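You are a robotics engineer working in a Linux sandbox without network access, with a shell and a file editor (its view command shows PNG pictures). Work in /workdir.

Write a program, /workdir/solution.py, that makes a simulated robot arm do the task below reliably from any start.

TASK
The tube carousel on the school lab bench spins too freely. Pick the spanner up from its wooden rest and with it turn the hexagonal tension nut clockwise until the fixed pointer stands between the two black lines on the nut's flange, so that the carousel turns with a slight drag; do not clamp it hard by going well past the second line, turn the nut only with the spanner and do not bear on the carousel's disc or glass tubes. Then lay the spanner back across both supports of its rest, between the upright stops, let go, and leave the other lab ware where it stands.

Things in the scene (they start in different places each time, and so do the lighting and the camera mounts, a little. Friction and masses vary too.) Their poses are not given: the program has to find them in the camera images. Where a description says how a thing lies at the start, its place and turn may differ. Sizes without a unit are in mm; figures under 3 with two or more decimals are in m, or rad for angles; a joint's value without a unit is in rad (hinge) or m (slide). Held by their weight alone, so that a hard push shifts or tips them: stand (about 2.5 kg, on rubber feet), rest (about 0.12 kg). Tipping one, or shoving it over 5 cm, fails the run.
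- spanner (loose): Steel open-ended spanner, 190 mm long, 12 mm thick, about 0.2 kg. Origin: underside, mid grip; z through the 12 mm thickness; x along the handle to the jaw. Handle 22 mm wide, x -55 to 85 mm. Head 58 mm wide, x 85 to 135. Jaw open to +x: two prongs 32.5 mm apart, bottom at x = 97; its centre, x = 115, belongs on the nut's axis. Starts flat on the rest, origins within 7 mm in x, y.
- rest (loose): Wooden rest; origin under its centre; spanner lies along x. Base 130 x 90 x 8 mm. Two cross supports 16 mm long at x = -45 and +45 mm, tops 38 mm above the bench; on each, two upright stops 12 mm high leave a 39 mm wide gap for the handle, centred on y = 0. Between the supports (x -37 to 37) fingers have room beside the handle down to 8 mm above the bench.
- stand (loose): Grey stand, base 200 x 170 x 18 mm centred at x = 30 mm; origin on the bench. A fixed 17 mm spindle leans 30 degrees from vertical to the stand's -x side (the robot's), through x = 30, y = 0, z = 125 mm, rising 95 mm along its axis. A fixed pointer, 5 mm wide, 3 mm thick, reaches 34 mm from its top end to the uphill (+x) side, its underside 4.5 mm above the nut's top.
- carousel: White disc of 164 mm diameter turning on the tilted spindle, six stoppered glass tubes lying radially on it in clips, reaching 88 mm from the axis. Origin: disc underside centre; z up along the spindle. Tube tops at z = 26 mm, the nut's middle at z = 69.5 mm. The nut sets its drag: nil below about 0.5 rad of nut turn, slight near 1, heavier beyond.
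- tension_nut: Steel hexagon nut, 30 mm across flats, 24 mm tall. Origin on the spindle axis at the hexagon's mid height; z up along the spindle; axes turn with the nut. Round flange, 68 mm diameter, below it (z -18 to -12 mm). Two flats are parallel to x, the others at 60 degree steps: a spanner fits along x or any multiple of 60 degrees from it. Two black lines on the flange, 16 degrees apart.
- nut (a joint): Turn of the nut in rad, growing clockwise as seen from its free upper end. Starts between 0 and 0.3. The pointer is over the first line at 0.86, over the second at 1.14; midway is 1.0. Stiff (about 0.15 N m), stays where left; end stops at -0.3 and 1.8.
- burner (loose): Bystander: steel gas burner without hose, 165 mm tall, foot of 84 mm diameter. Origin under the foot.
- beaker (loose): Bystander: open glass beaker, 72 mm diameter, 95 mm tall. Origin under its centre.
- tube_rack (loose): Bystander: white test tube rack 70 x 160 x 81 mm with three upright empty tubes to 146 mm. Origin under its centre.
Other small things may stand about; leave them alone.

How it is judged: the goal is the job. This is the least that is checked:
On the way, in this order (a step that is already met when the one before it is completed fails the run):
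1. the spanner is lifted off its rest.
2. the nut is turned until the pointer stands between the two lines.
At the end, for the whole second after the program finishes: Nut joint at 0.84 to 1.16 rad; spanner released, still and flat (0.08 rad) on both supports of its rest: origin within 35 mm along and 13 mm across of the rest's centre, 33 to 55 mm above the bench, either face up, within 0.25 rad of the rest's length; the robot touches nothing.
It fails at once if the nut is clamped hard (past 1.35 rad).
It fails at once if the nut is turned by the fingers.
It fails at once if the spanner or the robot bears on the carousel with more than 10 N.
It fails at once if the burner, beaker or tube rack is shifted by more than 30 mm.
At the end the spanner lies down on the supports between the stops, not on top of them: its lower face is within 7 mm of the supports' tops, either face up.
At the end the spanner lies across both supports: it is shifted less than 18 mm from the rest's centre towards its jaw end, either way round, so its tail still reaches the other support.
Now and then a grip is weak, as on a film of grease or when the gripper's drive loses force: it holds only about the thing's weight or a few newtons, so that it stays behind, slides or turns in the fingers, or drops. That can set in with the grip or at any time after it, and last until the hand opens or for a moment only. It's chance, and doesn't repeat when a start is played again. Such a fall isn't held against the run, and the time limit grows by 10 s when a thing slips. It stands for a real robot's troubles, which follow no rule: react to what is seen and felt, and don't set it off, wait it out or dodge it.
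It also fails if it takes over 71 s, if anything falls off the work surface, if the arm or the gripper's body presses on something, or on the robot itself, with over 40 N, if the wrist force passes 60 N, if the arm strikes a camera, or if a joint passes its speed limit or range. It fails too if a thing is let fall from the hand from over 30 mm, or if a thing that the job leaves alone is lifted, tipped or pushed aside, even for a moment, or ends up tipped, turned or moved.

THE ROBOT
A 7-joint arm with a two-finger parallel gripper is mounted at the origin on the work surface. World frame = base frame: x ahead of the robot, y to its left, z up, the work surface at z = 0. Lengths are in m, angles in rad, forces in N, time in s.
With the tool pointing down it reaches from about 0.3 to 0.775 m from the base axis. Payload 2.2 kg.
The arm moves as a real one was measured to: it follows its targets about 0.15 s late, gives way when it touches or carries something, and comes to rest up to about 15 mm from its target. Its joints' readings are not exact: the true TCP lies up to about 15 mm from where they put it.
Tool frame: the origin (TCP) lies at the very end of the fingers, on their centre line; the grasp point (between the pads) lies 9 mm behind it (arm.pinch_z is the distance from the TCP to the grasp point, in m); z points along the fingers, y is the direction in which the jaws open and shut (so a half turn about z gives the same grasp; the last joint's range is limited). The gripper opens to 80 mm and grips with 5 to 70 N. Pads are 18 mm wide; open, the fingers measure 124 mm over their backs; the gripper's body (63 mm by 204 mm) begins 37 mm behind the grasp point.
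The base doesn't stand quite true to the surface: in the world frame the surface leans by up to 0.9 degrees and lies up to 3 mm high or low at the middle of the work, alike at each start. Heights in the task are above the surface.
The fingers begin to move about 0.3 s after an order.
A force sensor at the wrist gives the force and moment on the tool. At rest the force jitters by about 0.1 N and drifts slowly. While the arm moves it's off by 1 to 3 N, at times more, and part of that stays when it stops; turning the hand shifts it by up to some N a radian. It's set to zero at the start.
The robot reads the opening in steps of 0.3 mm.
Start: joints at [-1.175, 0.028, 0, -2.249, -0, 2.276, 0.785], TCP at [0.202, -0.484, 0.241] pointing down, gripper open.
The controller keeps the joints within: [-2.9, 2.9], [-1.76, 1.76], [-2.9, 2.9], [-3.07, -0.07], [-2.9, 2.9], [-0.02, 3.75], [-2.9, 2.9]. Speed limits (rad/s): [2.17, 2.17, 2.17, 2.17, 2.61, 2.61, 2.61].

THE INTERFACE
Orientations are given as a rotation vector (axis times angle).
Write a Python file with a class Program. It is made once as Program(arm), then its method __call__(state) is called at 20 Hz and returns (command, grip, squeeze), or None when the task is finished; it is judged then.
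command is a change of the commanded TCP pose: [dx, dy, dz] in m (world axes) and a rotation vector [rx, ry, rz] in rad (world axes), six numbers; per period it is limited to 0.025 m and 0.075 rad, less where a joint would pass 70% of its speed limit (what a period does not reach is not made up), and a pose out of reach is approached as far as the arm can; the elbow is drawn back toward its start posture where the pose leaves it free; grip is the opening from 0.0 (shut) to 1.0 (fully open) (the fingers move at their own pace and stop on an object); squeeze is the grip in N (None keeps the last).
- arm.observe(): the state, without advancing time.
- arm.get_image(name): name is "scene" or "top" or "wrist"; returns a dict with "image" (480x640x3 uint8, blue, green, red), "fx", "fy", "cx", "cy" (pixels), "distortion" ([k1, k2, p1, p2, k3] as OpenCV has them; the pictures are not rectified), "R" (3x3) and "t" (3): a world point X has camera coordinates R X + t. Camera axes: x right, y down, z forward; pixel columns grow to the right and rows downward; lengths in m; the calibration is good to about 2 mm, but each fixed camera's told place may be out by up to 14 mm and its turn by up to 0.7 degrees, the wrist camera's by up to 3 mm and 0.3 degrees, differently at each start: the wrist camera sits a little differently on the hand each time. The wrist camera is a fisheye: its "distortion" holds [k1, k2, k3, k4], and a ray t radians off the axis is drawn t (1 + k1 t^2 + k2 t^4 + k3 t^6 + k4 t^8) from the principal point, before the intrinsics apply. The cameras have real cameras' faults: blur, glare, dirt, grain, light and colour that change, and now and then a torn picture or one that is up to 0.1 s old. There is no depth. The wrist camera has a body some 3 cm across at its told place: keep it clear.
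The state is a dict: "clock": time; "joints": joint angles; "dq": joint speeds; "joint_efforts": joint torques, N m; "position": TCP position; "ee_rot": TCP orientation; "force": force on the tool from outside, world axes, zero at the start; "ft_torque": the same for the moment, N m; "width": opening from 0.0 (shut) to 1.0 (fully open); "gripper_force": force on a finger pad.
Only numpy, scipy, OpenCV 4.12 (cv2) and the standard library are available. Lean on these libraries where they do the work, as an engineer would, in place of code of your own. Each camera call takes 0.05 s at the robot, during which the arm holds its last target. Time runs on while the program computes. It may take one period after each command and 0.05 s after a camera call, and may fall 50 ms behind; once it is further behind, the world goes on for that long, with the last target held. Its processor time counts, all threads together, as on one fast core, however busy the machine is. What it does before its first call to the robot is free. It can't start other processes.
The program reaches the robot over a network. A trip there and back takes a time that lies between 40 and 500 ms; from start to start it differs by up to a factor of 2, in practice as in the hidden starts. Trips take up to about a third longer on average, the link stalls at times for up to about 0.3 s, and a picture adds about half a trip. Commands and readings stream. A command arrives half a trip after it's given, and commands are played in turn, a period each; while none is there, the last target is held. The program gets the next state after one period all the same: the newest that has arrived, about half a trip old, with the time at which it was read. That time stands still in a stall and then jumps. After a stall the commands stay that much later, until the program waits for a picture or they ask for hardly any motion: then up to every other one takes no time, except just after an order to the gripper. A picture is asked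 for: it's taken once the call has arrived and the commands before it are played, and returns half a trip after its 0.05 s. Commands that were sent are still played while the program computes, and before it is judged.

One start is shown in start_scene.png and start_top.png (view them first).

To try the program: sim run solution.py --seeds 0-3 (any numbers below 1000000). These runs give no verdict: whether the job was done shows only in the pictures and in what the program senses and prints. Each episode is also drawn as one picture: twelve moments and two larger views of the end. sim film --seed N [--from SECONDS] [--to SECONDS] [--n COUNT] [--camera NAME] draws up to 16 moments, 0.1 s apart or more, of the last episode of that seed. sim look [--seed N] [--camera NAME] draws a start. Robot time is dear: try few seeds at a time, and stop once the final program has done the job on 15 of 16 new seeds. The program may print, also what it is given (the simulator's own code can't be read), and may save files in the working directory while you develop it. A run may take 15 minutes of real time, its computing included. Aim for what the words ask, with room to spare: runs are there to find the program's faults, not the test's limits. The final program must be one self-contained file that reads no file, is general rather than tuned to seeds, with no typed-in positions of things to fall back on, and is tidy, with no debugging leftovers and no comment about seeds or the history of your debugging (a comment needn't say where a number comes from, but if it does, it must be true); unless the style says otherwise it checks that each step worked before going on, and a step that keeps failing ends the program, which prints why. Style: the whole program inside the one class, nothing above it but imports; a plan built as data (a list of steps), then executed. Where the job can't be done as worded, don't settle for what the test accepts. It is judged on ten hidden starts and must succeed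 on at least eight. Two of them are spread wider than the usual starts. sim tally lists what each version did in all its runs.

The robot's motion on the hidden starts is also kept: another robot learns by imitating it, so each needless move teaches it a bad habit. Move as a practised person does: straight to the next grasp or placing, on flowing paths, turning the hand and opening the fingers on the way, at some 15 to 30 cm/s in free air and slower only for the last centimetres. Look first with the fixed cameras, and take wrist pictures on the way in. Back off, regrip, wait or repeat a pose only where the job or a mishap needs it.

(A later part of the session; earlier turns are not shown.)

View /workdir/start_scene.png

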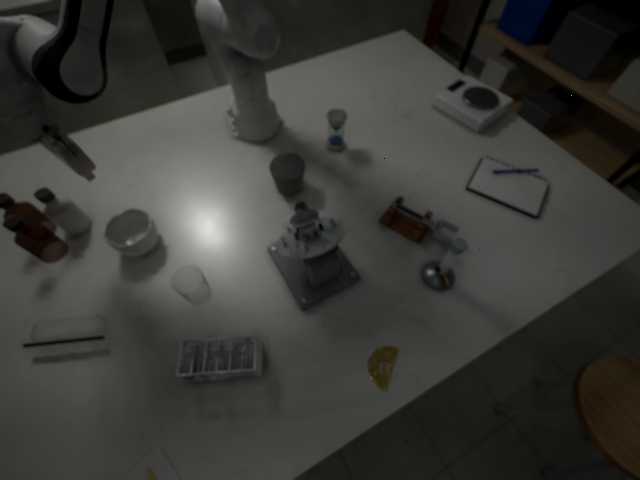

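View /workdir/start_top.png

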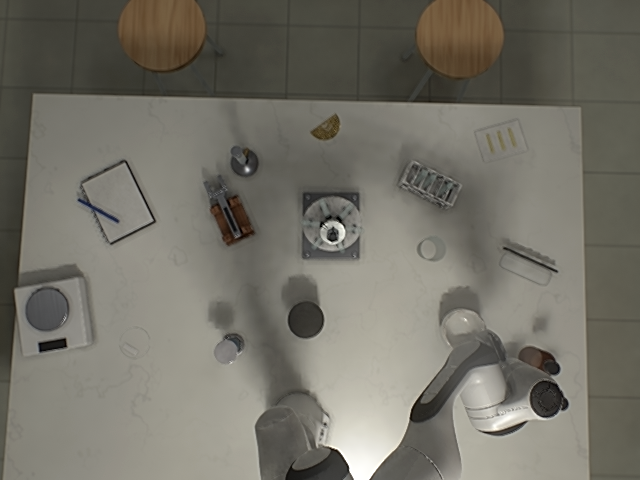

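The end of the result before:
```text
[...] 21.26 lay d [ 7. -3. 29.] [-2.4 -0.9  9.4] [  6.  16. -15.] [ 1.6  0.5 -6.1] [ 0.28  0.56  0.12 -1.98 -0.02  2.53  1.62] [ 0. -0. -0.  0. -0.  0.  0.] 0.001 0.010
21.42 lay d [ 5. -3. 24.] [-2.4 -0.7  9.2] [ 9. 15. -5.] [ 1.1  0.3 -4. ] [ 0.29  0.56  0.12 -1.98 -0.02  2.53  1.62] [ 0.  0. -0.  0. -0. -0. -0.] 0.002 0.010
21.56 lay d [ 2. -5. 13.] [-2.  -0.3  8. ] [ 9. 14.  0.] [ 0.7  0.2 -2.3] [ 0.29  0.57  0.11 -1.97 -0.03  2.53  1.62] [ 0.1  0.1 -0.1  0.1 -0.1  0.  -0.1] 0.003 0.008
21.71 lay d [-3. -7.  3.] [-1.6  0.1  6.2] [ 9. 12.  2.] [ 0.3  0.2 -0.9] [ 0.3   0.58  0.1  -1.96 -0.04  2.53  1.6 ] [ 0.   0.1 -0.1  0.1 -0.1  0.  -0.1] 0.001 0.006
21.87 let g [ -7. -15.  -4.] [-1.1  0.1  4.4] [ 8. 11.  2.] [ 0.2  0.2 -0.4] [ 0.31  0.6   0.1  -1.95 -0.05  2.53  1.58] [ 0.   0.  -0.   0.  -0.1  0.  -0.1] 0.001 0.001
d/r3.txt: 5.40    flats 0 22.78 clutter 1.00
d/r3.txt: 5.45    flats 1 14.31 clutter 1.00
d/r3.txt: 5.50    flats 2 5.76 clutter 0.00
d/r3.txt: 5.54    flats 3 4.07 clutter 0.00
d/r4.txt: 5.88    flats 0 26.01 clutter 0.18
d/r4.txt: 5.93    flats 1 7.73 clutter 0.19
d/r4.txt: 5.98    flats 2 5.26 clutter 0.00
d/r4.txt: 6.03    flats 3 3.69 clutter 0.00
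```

```bash
cd /workdir; python3 - <<'E'
from ed import Ed
e=Ed()
e.fn('make_plan','''
    def make_plan(self):
        """Rows of: name, action, when it is needed, and the step to go on from if it fails."""
        def always():
            return True

        def lost():
            return self.spanner is None

        def nut_to_do():
            return self.good_grip and not self.nut_set

        return [
            ("survey", self.survey, always, "survey"),
            ("reach", self.reach, always, "reach"),
            ("search", self.search, lost, "search"),
            ("grasp", self.grasp, always, "grasp"),
            ("lift", self.lift, always, "grasp"),
            ("carry to nut", self.carry_to_nut, nut_to_do, "carry to nut"),
            ("line up", self.line_up, nut_to_do, "carry to nut"),
            ("slide on", self.slide_on, nut_to_do, "slide on"),
            ("turn", self.turn_nut, nut_to_do, "turn"),
            ("slide off", self.slide_off, lambda: self.jaw_below_pointer(self.aim), "slide off"),
            ("check pointer", self.check_pointer, nut_to_do, "line up"),
            ("carry to rest", self.carry_to_rest, always, "carry to rest"),
            ("lay down", self.lay_down, always, "carry to rest"),
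            ("let go", self.let_go, always, "grasp"),
        ]
''')
e.rep('''            name, action, fallback, on_nut = plan[index]
            index += 1
            if on_nut and self.nut_set:''','''            name, action, needed, fallback = plan[index]
            index += 1
            if not needed():''')
e.rep('''        self.flats = None  ''','''        self.good_grip = False                  # whether it lies in the fingers fit for use
        self.lost_at = None                     # where it was last known to be, while it is off its rest
        self.searches = 0
        self.flats = None  ''')
e.rep("    OVER_NUT = (0.024, 0.06)                    # the jaw's place (out, up) for a look at the nut, m\n","    MOUTH, RIDE = 0.037, 0.002                  # the jaw just off the nut; its height above the nut's middle, m\n")
e.rep("PLAY = 0.20 ","PLAY = 0.22 ")
e.rep("self.hand_at_nut(self.nut_turn, *self.OVER_NUT, flats)","self.hand_at_nut(self.nut_turn, *self.viewpoint(flats), flats=flats)")
e.rep("self.hand_at_nut(turn, out, up, flats)","self.hand_at_nut(turn, out, up, flats=flats)")
e.rep("+ 0.05 / ease.min()","+ 0.4 * np.linalg.norm(self.between(self.aim, over)[3:])\n                + 0.05 / ease.min()")
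e.rep("Rehearse the job: joint travel, nearness to joint limits and singular postures, and clutter.","Rehearse the job and weigh joint travel, joint limits, hand turn, singular postures and clutter.")
e.fn('hand_at_nut','''
    def hand_at_nut(self, turn, out, up, side=0.0, flats=None):
        """The hand pose with the jaw square to a nut so turned, `out` from its axis, `up` it and to one `side`."""
        heading = (self.flats if flats is None else flats) * np.pi / 3 - turn
        held = np.linalg.inv(self.grip_pose()) @ self.spanner if self.held is None else self.held
        jaw = self.spindle @ self.pose(rotvec=(0, 0, heading)) @ self.pose((-out, side, up))
        return jaw @ np.linalg.inv(held @ self.jaw_on_spanner)

    def viewpoint(self, flats):
        """The jaw's place (out, up, side) over the nut from which the camera sees the lines between the prongs."""
        lines = self.NUT_GOAL - flats * np.pi / 3
        return 0.022 - 0.012 * max(np.cos(lines), 0), 0.052, 0.024 * min(np.sin(lines), 0)
''')
e.fn('grip_pose','''
    def grip_pose(self, up=0.0):
        """The hand round the handle, its camera towards the jaw if the last joint can turn that far."""
        along = self.GRIP_ALONG
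        on_rest = np.linalg.inv(self.rest) @ self.spanner
        if np.all(np.abs(on_rest[:3, 3] - (0, 0, 0.04)) < (0.05, 0.03, 0.025)) and on_rest[0, 0] > 0.7:
            along -= on_rest[0, 3]
        hand = self.spanner @ self.pose((along, 0, up - 0.004)) @ self.downward
        bearing = np.arctan2(hand[1, 3], hand[0, 3])
        last_joint = np.angle(np.exp(1j * (np.pi / 4 + bearing - self.heading(hand))))
        return hand if abs(last_joint) < 2.65 else hand @ self.pose(rotvec=(0, 0, np.pi))
''')
e.rep("goal = self.pose((0, 0, 0.11)) @ self.grip_pose()","goal = self.grip_pose(0.11)")
e.fn('grasp','''
    def search(self):
        """Find a spanner that has got away, looking down from a new side at each try."""
        bearing = np.arctan2(self.lost_at[1], self.lost_at[0])
        shift = [(-0.04, 0, 0), (-0.06, -0.12, 0), (-0.06, 0.12, 0), (-0.14, 0, 0)][self.searches % 4]
        self.searches += 1
        radius = np.clip(np.hypot(*self.lost_at[:2]), 0.45, 0.68)
        lookout = self.pose(rotvec=(0, 0, bearing)) @ self.pose(np.add((radius, 0, 0.29), shift)) @ self.downward
        yield from self.move(lookout, self.FAST, [self.at_height(self.aim[:3, 3], 0.3)] * 2)
        yield from self.settle(0.015, 0.4)
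        found, quality = self.find_spanner(self.picture("wrist"))
        if quality < 0.42:
            raise self.Setback("the spanner is not to be seen")
        self.spanner = found
        goal = self.grip_pose(0.11)
        yield from self.move(goal, self.FAST, [self.at_height(goal[:3, 3], 0.29)] * 2, self.CREEP)
        if not self.see_spanner(self.picture("wrist"), (0.015, 0.03)):
            raise self.loss("what looked like the spanner is something else", self.lost_at)

    def grasp(self):
        yield from self.move(self.grip_pose(0.04), 2 * self.CAREFUL, [self.grip_pose(0.07)[:3, 3]], self.CREEP)
        if not self.see_lying((0.008, 0.016)):
            raise self.loss("the spanner is not under the hand", self.aim[:3, 3])
        above = [self.grip_pose(0.03)[:3, 3]]
        if self.lost_at is None:
            yield from self.move(self.grip_pose(), 0.8 * self.CAREFUL, above)
        else:
            yield from self.touch_down(self.grip_pose(0.015), self.grip_pose(), above)
        self.opening, self.squeeze = 0.0, self.SQUEEZE
        if self.flats is None:
            yield from self.choose_flats()
        yield from self.wait(1.2, lambda: self.gap() < 0.024 and self.state["gripper_force"] > 0.5 * self.SQUEEZE)
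        self.free_force = None
        if abs(self.gap() - 0.022) > 0.004 or self.state["gripper_force"] < 0.25 * self.SQUEEZE:
            yield from self.open_hand()
            raise self.Setback("the fingers did not close firmly on the handle")
        lies = np.linalg.inv(self.tool()) @ self.spanner
        self.good_grip = lies[0, 0] > 0
        self.held = self.pose((lies[0, 3], 0, lies[2, 3]), (np.pi, 0, 0) if self.good_grip else (0, np.pi, 0))
        self.lost_at, self.searches = None, 0
''')
e.fn('carry_to_nut','''
    def carry_to_nut(self):
        goal = self.hand_at_nut(self.nut_turn, *self.viewpoint(self.flats))
        yield from self.move(goal, self.FAST, self.arc_between(self.aim, goal))
        yield from self.settle(0.008, 0.15)
        if not self.see_nut((0.02, 0.018), 0.1):
            raise self.Setback("the wrist camera does not find the nut")
''')
e.fn('line_up','''
    def line_up(self):
        out = self.clear_of_pointer(self.nut_turn) + 0.004
        self.free_force = self.force
        if (yield from self.move_jaw([(out, 0.045), (out, 0.03), (out, 0.015), (out, self.RIDE),
                                      (self.MOUTH, self.RIDE)], 0.8 * self.CAREFUL)):
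            yield from self.move_jaw([(out, 0.05)], self.CAREFUL, limit=np.inf)
            self.free_force = None
            raise self.Setback("the spanner met something on the way down")
''')
e.fn('slide_on','''
    def slide_on(self):
        """Push the jaw on. A prong that meets the nut twists the wrist, which tells the way to step aside."""
        yield from self.settle(0.003, 0.3)
        self.free_force, free_twist = self.force, self.twist()
        out, twist, aside = self.MOUTH, 0.0, 0.0
        for _ in range(round(5 / self.PERIOD)):
            resistance = -self.contact() @ self.aim[:3, 0]
            if out <= 0.001 or abs(aside) > 0.009 or resistance > (3 if self.seated() else 12):
                break
            if resistance > 2:
                twist += self.twist() - free_twist
                step = np.sign(twist) * 0.007 * self.PERIOD
                aside += step
                self.spindle = self.pose(step * self.aim[:3, 1]) @ self.spindle
            elif self.stalled < 2:
                twist = 0.0
                out -= self.PERIOD * self.CREEP * (0.6 if out > 0.022 else 1.0)
            yield self.command(self.hand_at_nut(self.nut_turn, out, self.RIDE))
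        yield from self.settle(0.005, 0.3)
        if not (self.see_nut((0.005, 0.006)) and self.seated()):
            yield from self.move_jaw([(self.MOUTH, self.RIDE)], 2 * self.CREEP, limit=25)
            raise self.Setback("the jaw did not go on to the nut")
''')
e.rep("(end - start), 0, 0.001), 1.6","(end - start), 0, self.RIDE), 1.6")
e.rep('''        self.see_nut((0.004, 0.004))
        if abs(''','''        self.see_nut((0.005, 0.006))
        if self.jaw_on_nut(self.tool())[0][0] > 0.016:
            yield from self.move_jaw([(self.MOUTH, self.RIDE)], 2 * self.CREEP, limit=25)
            raise self.Setback("the jaw has come off the nut", "slide on")
        if abs(''')
e.fn('slide_off','''
    def slide_off(self):
        """Ease the jaw square to the flats, draw it off and raise it past the pointer."""
        out = self.clear_of_pointer(self.nut_turn) + 0.004
        if self.jaw_on_nut(self.aim)[0][0] < 0.01:
            yield from self.move_jaw([(0.004, self.RIDE)], 1.5 * self.CAREFUL, 2 * self.CREEP, np.inf)
        yield from self.move_jaw([(0.03, self.RIDE)], 0.7 * self.CAREFUL, self.CAREFUL, np.inf)
        self.free_force = None
        yield from self.move_jaw([(out, self.RIDE), (out, 0.015), (out, 0.03), (out, 0.045),
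                                  self.viewpoint(self.flats)], 1.2 * self.CAREFUL, self.CREEP)

    def check_pointer(self):
        if not self.see_nut((0.01, 0.012)):
            raise self.Setback("the nut is not to be seen", "check pointer")
        if abs(self.nut_turn - self.NUT_GOAL) > 1.7 * self.NUT_TOLERANCE:
            raise self.Setback(f"the pointer is not well between the lines: the nut is at {self.nut_turn:.2f} rad")
        self.nut_set = True
''')
e.fn('leave_nut','')
e.fn('carry_to_rest','''
    def carry_to_rest(self):
        self.free_force = None
        goal = self.hand_at_rest(0.04 if self.good_grip else 0.07)
        yield from self.move(goal, self.FAST, self.arc_between(self.aim, goal), self.CREEP)
        self.see_held(self.picture("wrist"), tolerant=True)
''')
e.fn('lay_down','''
    def lay_down(self):
        yield from self.wait(1.5, lambda: self.askew(self.hand_at_rest(0)) < 0.005)
        if abs(self.droop()) > self.MAX_LEAN:
            # Hanging too steeply for the hand to level it: the front support does so, against a light grip.
            yield from self.touch_down(self.hand_at_rest(0.03), self.hand_at_rest(0), [])
            self.squeeze = 5.0
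            yield from self.wait(0.5, lambda: self.state["gripper_force"] < 10)
            yield from self.move(self.hand_at_rest(0), 0.6 * self.CREEP)
            return
        yield from self.touch_down(self.hand_at_rest(0.012), self.hand_at_rest(-0.012), [])
        if (self.tool() - self.hand_at_rest(0))[2, 3] > 0.008:
            raise self.Setback("the spanner came down on top of something")
''')
e.fn('let_go','''
    def let_go(self):
        self.spanner = self.rest @ self.on_supports
        yield from self.open_hand()
        yield from self.move(self.grip_pose(0.07), 2 * self.CAREFUL, [self.aim[:3, 3] + (0, 0, 0.05)])
        yield from self.settle(0.01, 0.4)
        if not self.see_lying((0.016, 0.012)):
            raise self.loss("the spanner is not on its rest", self.rest[:3, 3])
        if not self.lies_on_supports():
            raise self.Setback("the spanner does not lie squarely on its rest")
        if not self.nut_set:
            raise self.Setback("the spanner is ready for a fresh grip")
''')
e.rep('''    def expect_turn(''','''    def touch_down(self, near, deepest, via):
        """Go down to one pose, and then slowly on towards another until something bears the hand up."""
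        self.free_force = self.force
        if not (yield from self.move(near, 0.6 * self.CAREFUL, via, 0.6 * self.CREEP, lambda: self.contact()[2] > 5)):
            yield from self.move(deepest, 0.6 * self.CREEP, until=lambda: self.contact()[2] > 2.5)
        if self.contact()[2] > 2.5:
            self.aim = self.pose((0, 0, np.clip((self.tool() - self.aim)[2, 3], 0, 0.015))) @ self.aim

    def loss(self, reason, place):
        """Note that the spanner has to be searched for round a place; returns the setback to raise."""
        self.held = self.spanner = self.free_force = None
        self.lost_at, self.opening, self.speed = place, self.AJAR, 0.0
        return self.Setback(reason, "search")

    def expect_turn(''')
e.rep('''raise self.Setback("the spanner has slipped out of the fingers", "search")''','''raise self.loss("the spanner has slipped out of the fingers", self.state["position"])''')
e.fn('hand_at_rest','''
    def hand_at_rest(self, up):
        """The hand pose with the spanner over its rest, as level as the hand may lean, the fingers between
        the supports."""
        grip = np.linalg.inv(self.held) @ self.grasp_point
        place = (np.clip(grip[0, 3] - 0.002, -self.GRIP_ALONG, self.GRIP_ALONG + 0.003), grip[1, 3], grip[2, 3] + up)
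        lean = np.clip(self.droop(), -self.MAX_LEAN, self.MAX_LEAN)
        facing = self.pose(rotvec=(0, 0, self.heading(grip))) @ self.downward
        return self.rest @ self.on_supports @ self.pose(place, (0, -lean, 0)) @ facing @ np.linalg.inv(self.grasp_point)

    def droop(self):
        """The angle by which the spanner's head has sunk in the fingers."""
        return np.arcsin(self.held[2, 0])

    def askew(self, hand):
        """How far, at worst, the handle lies to one side of where a hand pose would have it."""
        ends = np.array([[-0.065, 0, 0], [0.03, 0, 0]])
        return np.abs((self.apply(self.tool(), ends) - self.apply(hand, ends)) @ hand[:3, 1]).max()
''')
e.rep("    TRIES = 4\n","    MAX_LEAN = 0.3                              # of the hand over the rest, rad\n    TRIES = 4\n")
e.rep('''        self.build_models()
        self.arm = arm
''','''        self.arm = arm
        self.build_models()
''')
e.rep("        self.on_supports =","        self.grasp_point = self.pose((0, 0, -self.arm.pinch_z))\n        self.on_supports =")
e.rep('''        return [self.at_height(p, max(0.34, p[2] + 0.03)) for p in (a, b)]''','''        height = 0.34 + (0 if self.held is None else 0.13 * abs(self.droop()))
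        return [self.at_height(p, max(height, p[2] + 0.03)) for p in (a, b)]''')
e.rep('''    def contact(self):''','''    def twist(self):
        return self.state["ft_torque"] @ self.tool()[:3, 2]

    def contact(self):''')
a=e.s.index('        due = state["clock"]');b=e.s.index("    def lead(")
e.s=e.s[:a]+'''        push = self.contact()
        self.off_path += 0.4 * (self.path_error() / (1 + (np.linalg.norm(push) / 2) ** 2) - self.off_path)
        rates = np.repeat((2.2, 1.5), 3) / (1 + (self.speed / 0.2) ** 2)
        self.trim += elapsed * rates * self.off_path
        self.trim[:3] += elapsed * 0.001 * self.beyond(push, 3.0)
        self.trim = self.trim.clip(np.repeat((-0.08, -0.3), 3), np.repeat((0.08, 0.3), 3))

    def path_error(self):
        """The miss against the best matching recent aim: a link that stalls makes the arm late, not wrong."""
        due = self.state["clock"] - self.trip - self.LAG - self.PERIOD / 2
        while len(self.aims) > 1 and self.aims[1][0] < due - 0.4:
            self.aims.pop(0)
        late = np.arange(-0.08, 0.4, 0.01)
        stamps, misses = [stamp for stamp, _ in self.aims], np.array([self.miss(aim) for _, aim in self.aims])
        errors = np.column_stack([np.interp(due - late, stamps, column) for column in misses.T])
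        return errors[np.argmin(np.linalg.norm(errors * np.repeat((1, 0.1), 3), axis=1) + 0.03 * np.abs(late))]

'''+e.s[b:]
e.rep("self.lead(aim) + self.trim)","self.lead(aim) + self.trim + 0.35 * self.off_path)")
e.rep("        self.trim = np.zeros(6)\n","        self.off_path = np.zeros(6)             # the smoothed miss, and its integral:\n        self.trim = np.zeros(6)\n")
e.rep("np.array([0.3, 0.45, 0.2, 0.55, 0.55, 0.7, 0.32])","np.array([0.25, 0.35, 0.2, 0.45, 0.45, 0.55, 0.28])")
e.rep('''        rotation = self.between(start, goal)[3:]
''','''        rotation = self.between(start, goal)[3:]
        swing = np.arctan2(goal[1, 3], goal[0, 3]) - np.arctan2(start[1, 3], start[0, 3])
        if abs(rotation[2]) > 1.2 and abs(self.state["joints"][6] + swing - rotation[2]) > np.pi:
            rotation = rotation * (1 - 2 * np.pi / np.linalg.norm(rotation))    # round the last joint's other way
''')
e.fn('see_spanner','''
    def see_spanner(self, view, window):
        prior, tilt = (self.level(self.spanner), 0.015) if self.lost_at is None else (self.spanner, 0.06)
        found, _, quality = self.locate(view, view["light"], prior, self.spanner_edges,
                                        lambda T: self.hand_covers(view), (0.01, tilt, 0.1), window)
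        if quality > 0.4:
            self.spanner = found
        return quality > 0.4

    def see_lying(self, window):
        """Measure the spanner under the hand, and its rest; a picture that fails is taken once more."""
        for _ in range(2):
            view = self.picture("wrist")
            if np.linalg.norm((self.spanner - self.rest)[:2, 3]) < 0.05:
                self.see_rest(view, window)
            if self.see_spanner(view, window):
                return True
        return False

    def find_spanner(self, view):
        """A spanner lying anyhow under the wrist camera, flat or leaning on something low, and the fit's quality."""
        cell, half, middle = 0.003, 34, self.pose((-0.04, 0, 0))
        bench = self.rest[2, 3]
        xs, ys = (view["eye"][k] + np.arange(-0.33, 0.33, cell) for k in (0, 1))
        plane = self.grid(xs, ys, [bench + 0.025]).reshape(len(xs), len(ys), 3)
        pixels = self.project(view, plane)
        along_y, along_x = cv2.split(self.slopes(self.sample(view["light"], pixels), 0.7, 0.03) * (pixels[..., 1:] < 375))
        # Doubling the gradient's angle makes a dark and a light edge count alike.
        doubled = [cv2.GaussianBlur(part, (0, 0), 0.8) for part in (along_y ** 2 - along_x ** 2, -2 * along_x * along_y)]
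        rows = self.peaks(doubled, self.moved(middle, self.spanner_edges), np.arange(-np.pi, np.pi, 0.09), cell, half,
                          lambda tx, ty: (tx * tx - ty * ty, 2 * tx * ty))
        places = np.column_stack([xs[rows[:, 0].astype(int)], ys[rows[:, 1].astype(int)], rows[:, 2]])[:40]
        slopes, sharp = self.slopes(view["light"], 1.2, 0.02), cv2.GaussianBlur(view["light"], (0, 0), 0.7)
        leans = np.array([self.pose(rotvec=(0, pitch, 0)) @ middle for pitch in np.arange(-0.45, 0.5, 0.15)])
        layers = self.cover_map(view, self.hand_covers(view))

        def score(T):
            return self.agreement(view, slopes, T, self.spanner_edges).mean(1)

        found = []
        for place in self.pose((0, 0, bench + 0.013)) @ self.flat_poses(places):
            ray = view["eye"] - place[:3, 3]
            options = np.vstack([self.pose(ray * rise / ray[2]) @ place @ leans for rise in (-0.013, 0.005, 0.025)])
            T = self.best_of(score, options, 1)[0]
            found.append(self.fit(view, sharp, T, self.seen_edges(view, T, self.spanner_edges, layers), T,
                                  (0.015, 0.1, 0.1)))
        T, _, quality = max(found, key=lambda result: result[2] + score(result[0][None])[0])
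        return T, quality
''')
e.fn('see_held','''
    def see_held(self, view, fresh=False, tolerant=False):
        """Measure how the spanner lies in the fingers, unless it still lies as before.

        If it has slipped too far for use, it goes back to its rest for a fresh grip."""
        if self.held[0, 0] < 0:
            return                              # held the wrong way round, its head is out of sight
        prior, covers = view["hand"] @ self.held, self.hand_covers(view)
        at_nut = self.jaw_below_pointer(view["hand"])
        if at_nut:
            covers += [(9, self.apply(self.spindle, hull)) for layer, hull in self.stand_hulls if layer > 2]
        layers = self.cover_map(view, covers)
        edges = self.seen_edges(view, prior, self.spanner_edges, layers)
        as_before = self.fit(view, cv2.GaussianBlur(view["light"], (0, 0), 0.8), prior, edges, prior, (1e-5,) * 3)[2]
        if as_before > 0.6 and not fresh:
            return

        def near(guess, window):
            return self.locate(view, view["light"], guess, self.spanner_edges, lambda T: covers,
                               (0.005, 0.02, 0.01), window)

        found, _, quality = near(prior, (0.006, 0.008))
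        if quality < 0.55:
            options = view["hand"] @ self.slips @ self.held
            value = self.agreement(view, self.slopes(view["light"], 2.5, 0.01), options, self.spanner_edges[::2])
            guesses = options[np.argsort(-value.mean(1))[:3]]
            found, _, quality = max([(found, 0, quality)] + [near(T, (0.003, 0.004)) for T in guesses],
                                    key=lambda result: result[2])
        if quality < max(0.4, 0 if fresh else as_before + 0.06):
            return
        held = np.linalg.inv(view["hand"]) @ found
        grip = (np.linalg.inv(held) @ self.grasp_point)[:3, 3]
        self.good_grip = abs(held[2, 0]) < 0.17 and -0.02 < grip[0] < 0.045 and -0.012 < grip[2] < 0.017
        if self.good_grip or not at_nut:
            self.held = held
        if not (self.good_grip or tolerant):
            raise self.Setback("the spanner has slipped in the fingers", "slide off")
''')
e.fn('jaw_below_pointer','')
e.rep('''    def seated(self):''','''    def jaw_below_pointer(self, hand):
        centre = self.jaw_on_nut(hand)[0]
        return centre[2] > -0.015 and np.linalg.norm(centre) < 0.06 and abs(self.droop()) < 0.2

    def seated(self):''')
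e.rep("self.jaw_below_pointer(view) else",'self.jaw_below_pointer(view["hand"]) else')
e.rep("def see_nut(self, window):","def see_nut(self, window, heading_doubt=0.01):")
e.rep("spread = (window[0], 0.015, 0.1)","spread = (window[0], 0.012, heading_doubt)")
e.rep('''        value = self.across(view, self.slopes(view["light"], 1.0, 0.03), spindle[None], edges)[0]
        value = (np.where(edges[:, 8] > 0, value, np.abs(value)) - 0.25) * self''','''        value = self.agreement(view, self.slopes(view["light"], 1.0, 0.03), spindle[None], edges)[0]
        value = (value - 0.25) * self''')
e.rep('''    # ---------------------------------------------------------------- models''','''    def agreement(self, view, slopes, T, edges):
        """As `across`, but the slope's sign counts only where the inside is known to be darker."""
        value = self.across(view, slopes, T, edges)
        return np.where(edges[:, 8] > 0, value, np.abs(value))

    # ---------------------------------------------------------------- models''')
a=e.s.index("        in_reach = np.hypot");b=e.s.index("    def best_of")
e.s=e.s[:a]+'''        rows = self.peaks((along_x, along_y), edges, np.arange(-1.4, 1.41, 0.1), cell, half, lambda tx, ty: (ty, -tx))
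        places = np.column_stack([xs[rows[:, 0].astype(int)], ys[rows[:, 1].astype(int)], rows[:, 2]])
        return self.flat_poses(places[np.hypot(places[:, 0], places[:, 1]) < 0.82][:200])

    def peaks(self, maps, edges, yaws, cell, half, weights):
        """Correlate an outline, turned by each yaw, with two plan-view maps, weighted by a function of its
        tangent. Returns the local maxima as (row, column, yaw), best first."""
        found = []
        for yaw in yaws:
            turned = self.moved(self.pose(rotvec=(0, 0, yaw)), edges)
            kernels = np.zeros((2, 2 * half + 1, 2 * half + 1), np.float32)
            i, j = (np.round(turned[:, :2] / cell).astype(int) + half).T
            kernels[:, i, j] = weights(turned[:, 3], turned[:, 4])
            score = cv2.filter2D(maps[0], -1, kernels[0]) + cv2.filter2D(maps[1], -1, kernels[1])
            i, j = np.nonzero((score == cv2.dilate(score, np.ones((5, 5)))) & (score > 0.3 * score.max()))
            found.append(np.column_stack([i, j, np.full(len(i), yaw), score[i, j]]))
        found = np.vstack(found)
        return found[np.argsort(-found[:, 3]), :3]

'''+e.s[b:]
e.rep("def best_of(self, score, options):","def best_of(self, score, options, count=3):")
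e.rep("np.argsort(-score(options))[:3]","np.argsort(-score(options))[:count]")
e.rep("poses on the bench on ever","poses within their planes on ever")
e.rep("        self.on_supports =",'''        # The ways the spanner can shift between the pads: turning about the grasp point, and sliding.
        self.slips = np.array([self.grasp_point @ self.pose(rotvec=(0, pitch, 0)) @ self.pose((x, 0, z))
                               for pitch, x, z in self.grid(np.arange(-1.0, 0.7, 0.06), np.arange(-0.02, 0.031, 0.005),
                                                            (-0.005, 0, 0.005))]) @ np.linalg.inv(self.grasp_point)
        self.on_supports =''')
e.save()
w=open('wrap.txt').read().replace("s.miss(s.aim_at(st['clock']-s.trip-s.LAG))","s.pe").replace("s.L=[];","s.L=[];s.pe=np.zeros(6);").replace("    def say(","    def path_error(s): s.pe=super().path_error();return s.pe\n    def find_spanner(s,v):\n        r=super().find_spanner(v);s.P[-1]['fits'].append(('span',r[0],s.spanner_edges));s.say('   FIND',s.d(np.eye(4),r[0]),'q%.2f'%r[1]);return r\n    def say(").replace("s.d(s.rest@s.on_supports,s.spanner))","s.spanner is not None and s.d(s.rest@s.on_supports,s.spanner))")
open('wrap.txt','w').write(w)
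E
bash run.sh 1-4; grep -h -E "NUT|!!|== (slide on|turn)" d/r[1-4].txt; python3 tr.py 3 9.5 24 3; python3 show.py 1:8:20 2:8:20 3:8:20 4:8:20
```

View /workdir/m.png

```text
seed 1: ran (18.87 s, 0.52 s of it while the program computed)
  peaks : {'wrist_N': 6.02, 'joint_speed': 0.55}
    Step 'turn': the nut stands at 0.92 rad; going on from 'turn'.
    Step 'turn': the nut stands at 0.92 rad; going on from 'turn'.
    Traceback (most recent call last):
      File "/workdir/dev.py", line 1118, in __call__
        try: r=super().__call__(st)
               ~~~~~~~~~~~~~~~~^^^^
      File "/workdir/dev.py", line 80, in __call__
        command = next(self.commands, None)
      File "/workdir/dev.py", line 123, in execute
        yield from action()
      File "/workdir/dev.py", line 1098, in g
        try: yield from a()
             ^^^^^^^^^^^^^^
    TypeError: 'NoneType' object is not iterable
    
    log 58529942 flats 1 trip 0.067 final [ 1.8 -3.5  2.5] [-0.1 -0.2  0.4]
seed 2: ran (20.36 s, 0.74 s of it while the program computed)
  peaks : {'wrist_N': 5.65, 'joint_speed': 0.6}
    Traceback (most recent call last):
      File "/workdir/dev.py", line 1118, in __call__
        try: r=super().__call__(st)
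               ~~~~~~~~~~~~~~~~^^^^
      File "/workdir/dev.py", line 80, in __call__
        command = next(self.commands, None)
      File "/workdir/dev.py", line 123, in execute
        yield from action()
      File "/workdir/dev.py", line 1098, in g
        try: yield from a()
             ^^^^^^^^^^^^^^
    TypeError: 'NoneType' object is not iterable
    
    log 61125690 flats 3 trip 0.089 final [-2.6  1.5  1.8] [-0.1 -0.1 -0.8]
seed 3: ran (19.98 s, 0.56 s of it while the program computed)
  peaks : {'wrist_N': 4.42, 'joint_speed': 0.66}
    Traceback (most recent call last):
      File "/workdir/dev.py", line 1118, in __call__
        try: r=super().__call__(st)
               ~~~~~~~~~~~~~~~~^^^^
      File "/workdir/dev.py", line 80, in __call__
        command = next(self.commands, None)
      File "/workdir/dev.py", line 123, in execute
        yield from action()
      File "/workdir/dev.py", line 1098, in g
        try: yield from a()
             ^^^^^^^^^^^^^^
    TypeError: 'NoneType' object is not iterable
    
    log 57203744 flats 3 trip 0.078 final [ 4.  -3.   1.6] [-0.1 -0.1  0.4]
seed 4: ran (19.17 s, 0.5 s of it while the program computed)
  peaks : {'wrist_N': 4.68, 'joint_speed': 0.58}
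    Traceback (most recent call last):
      File "/workdir/dev.py", line 1118, in __call__
        try: r=super().__call__(st)
               ~~~~~~~~~~~~~~~~^^^^
      File "/workdir/dev.py", line 80, in __call__
        command = next(self.commands, None)
      File "/workdir/dev.py", line 123, in execute
        yield from action()
      File "/workdir/dev.py", line 1098, in g
        try: yield from a()
             ^^^^^^^^^^^^^^
    TypeError: 'NoneType' object is not iterable
    
    log 56246038 flats 3 trip 0.061 final [6.  0.9 0.3] [-0.1 -0.3 -0.3]
4 run
seed 4 drawn, picture: /workdir/pics/film_17_4.png
 9.44    NUT [-1.  -0.1  4.8] [-0.6 -0.1 -0.2] q0.59 turn 0.281 injaw [ 11.8   1.6 -46.4] 0.124
10.43 == slide on
12.93    NUT [ 2.4 -1.3  0.6] [-0.3 -0.1 -0.1] q0.50 turn 0.301 injaw [ 2.3 -1.3 -1.1] 0.285
12.93 == turn
15.03    NUT [ 1.9  2.1 -0.7] [ 0.3 -0.3 -0.7] q0.56 turn 0.923 injaw [ 2.2 -0.7 -0.2] 1.185
15.03 !! the nut stands at 0.92 rad
15.03 == turn
15.32    NUT [0.  0.1 0. ] [-0.1 -0.2 -0.2] q0.59 turn 0.925 injaw [ 2.  -0.5 -0.2] 1.193
15.32 !! the nut stands at 0.92 rad
15.32 == turn
15.52    NUT [ 0.4  0.2 -0.2] [-0.1  0.3 -0.1] q0.58 turn 0.942 injaw [ 2.4 -0.4 -0.5] 1.202
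17.48    NUT [-1.9 -0.1  0.5] [0.  0.1 0.1] q0.56 turn 0.951 injaw [  6.6   3.5 -58.2] 0.934
10.88    NUT [-0.3  4.6  4.5] [-0.5 -0.7 -2. ] q0.60 turn 0.106 injaw [ 19.2   9.6 -44.2] 0.076
11.77 == slide on
14.34    NUT [0.  1.2 1.8] [-0.3 -0.2  0.2] q0.53 turn 0.088 injaw [0.4 1.3 3.8] 0.112
14.34 == turn
16.72    NUT [-0.8 -3.2 -0.3] [ 0.3 -0.1 -0.1] q0.52 turn 0.948 injaw [-0.4  0.5  3.5] 1.214
18.93    NUT [ 1.1  0.  -0.5] [-0.3  0.9  0.1] q0.49 turn 0.980 injaw [ 27.1  21.2 -48. ] 0.936
10.53    NUT [-1.3  0.7  6.4] [-0.4 -0.4 -0.6] q0.66 turn 0.278 injaw [ 25.8  15.  -42.6] 0.102
12.00 == slide on
14.13    NUT [0.9 0.2 0.9] [-0.  -0.2 -0. ] q0.50 turn 0.282 injaw [ 0.1 -0.1 -1. ] 0.272
14.13 == turn
16.62    NUT [ 1.3 -1.4  0.3] [0.1 0.1 0. ] q0.50 turn 0.967 injaw [-0.4 -0.5 -0.8] 1.235
18.58    NUT [-1.2  0.   0.9] [-0.1  0.6 -0. ] q0.46 turn 1.003 injaw [ 28.9  21.5 -48.4] 0.969
10.69    NUT [1.7 0.9 0.2] [-0.3 -0.  -2.2] q0.68 turn 0.126 injaw [ 16.6  14.9 -53.7] 0.094
11.67 == slide on
13.56    NUT [0.4 1.  3. ] [-0.2 -0.7  0.4] q0.53 turn 0.100 injaw [ 3.2 -1.   1.7] 0.135
13.56 == turn
15.76    NUT [ 0.  -0.4 -0.3] [0.3 0.  0.3] q0.48 turn 0.941 injaw [-1.1 -0.6 -1.1] 1.205
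17.78    NUT [ 0.1 -0.7  0.8] [-0.5  0.8  0.4] q0.44 turn 0.988 injaw [ 27.   23.1 -52.9] 0.944
Traceback (most recent call last):
  File "/workdir/tr.py", line 1, in <module>
    from off import *
  File "/workdir/off.py", line 9, in <module>
    arm=Arm();V=Program(arm)
                ~~~~~~~^^^^^
  File "/workdir/solution.py", line 50, in __init__
    self.build_models()
    ~~~~~~~~~~~~~~~~~^^
  File "/workdir/solution.py", line 960, in build_models
    self.grasp_point = self.pose((0, 0, -self.arm.pinch_z))
                                         ^^^^^^^^^^^^^^^^
AttributeError: 'Arm' object has no attribute 'pinch_z'
Traceback (most recent call last):
  File "/workdir/show.py", line 1, in <module>
    from off import *
  File "/workdir/off.py", line 9, in <module>
    arm=Arm();V=Program(arm)
                ~~~~~~~^^^^^
  File "/workdir/solution.py", line 50, in __init__
    self.build_models()
    ~~~~~~~~~~~~~~~~~^^
  File "/workdir/solution.py", line 960, in build_models
    self.grasp_point = self.pose((0, 0, -self.arm.pinch_z))
                                         ^^^^^^^^^^^^^^^^
AttributeError: 'Arm' object has no attribute 'pinch_z'
```

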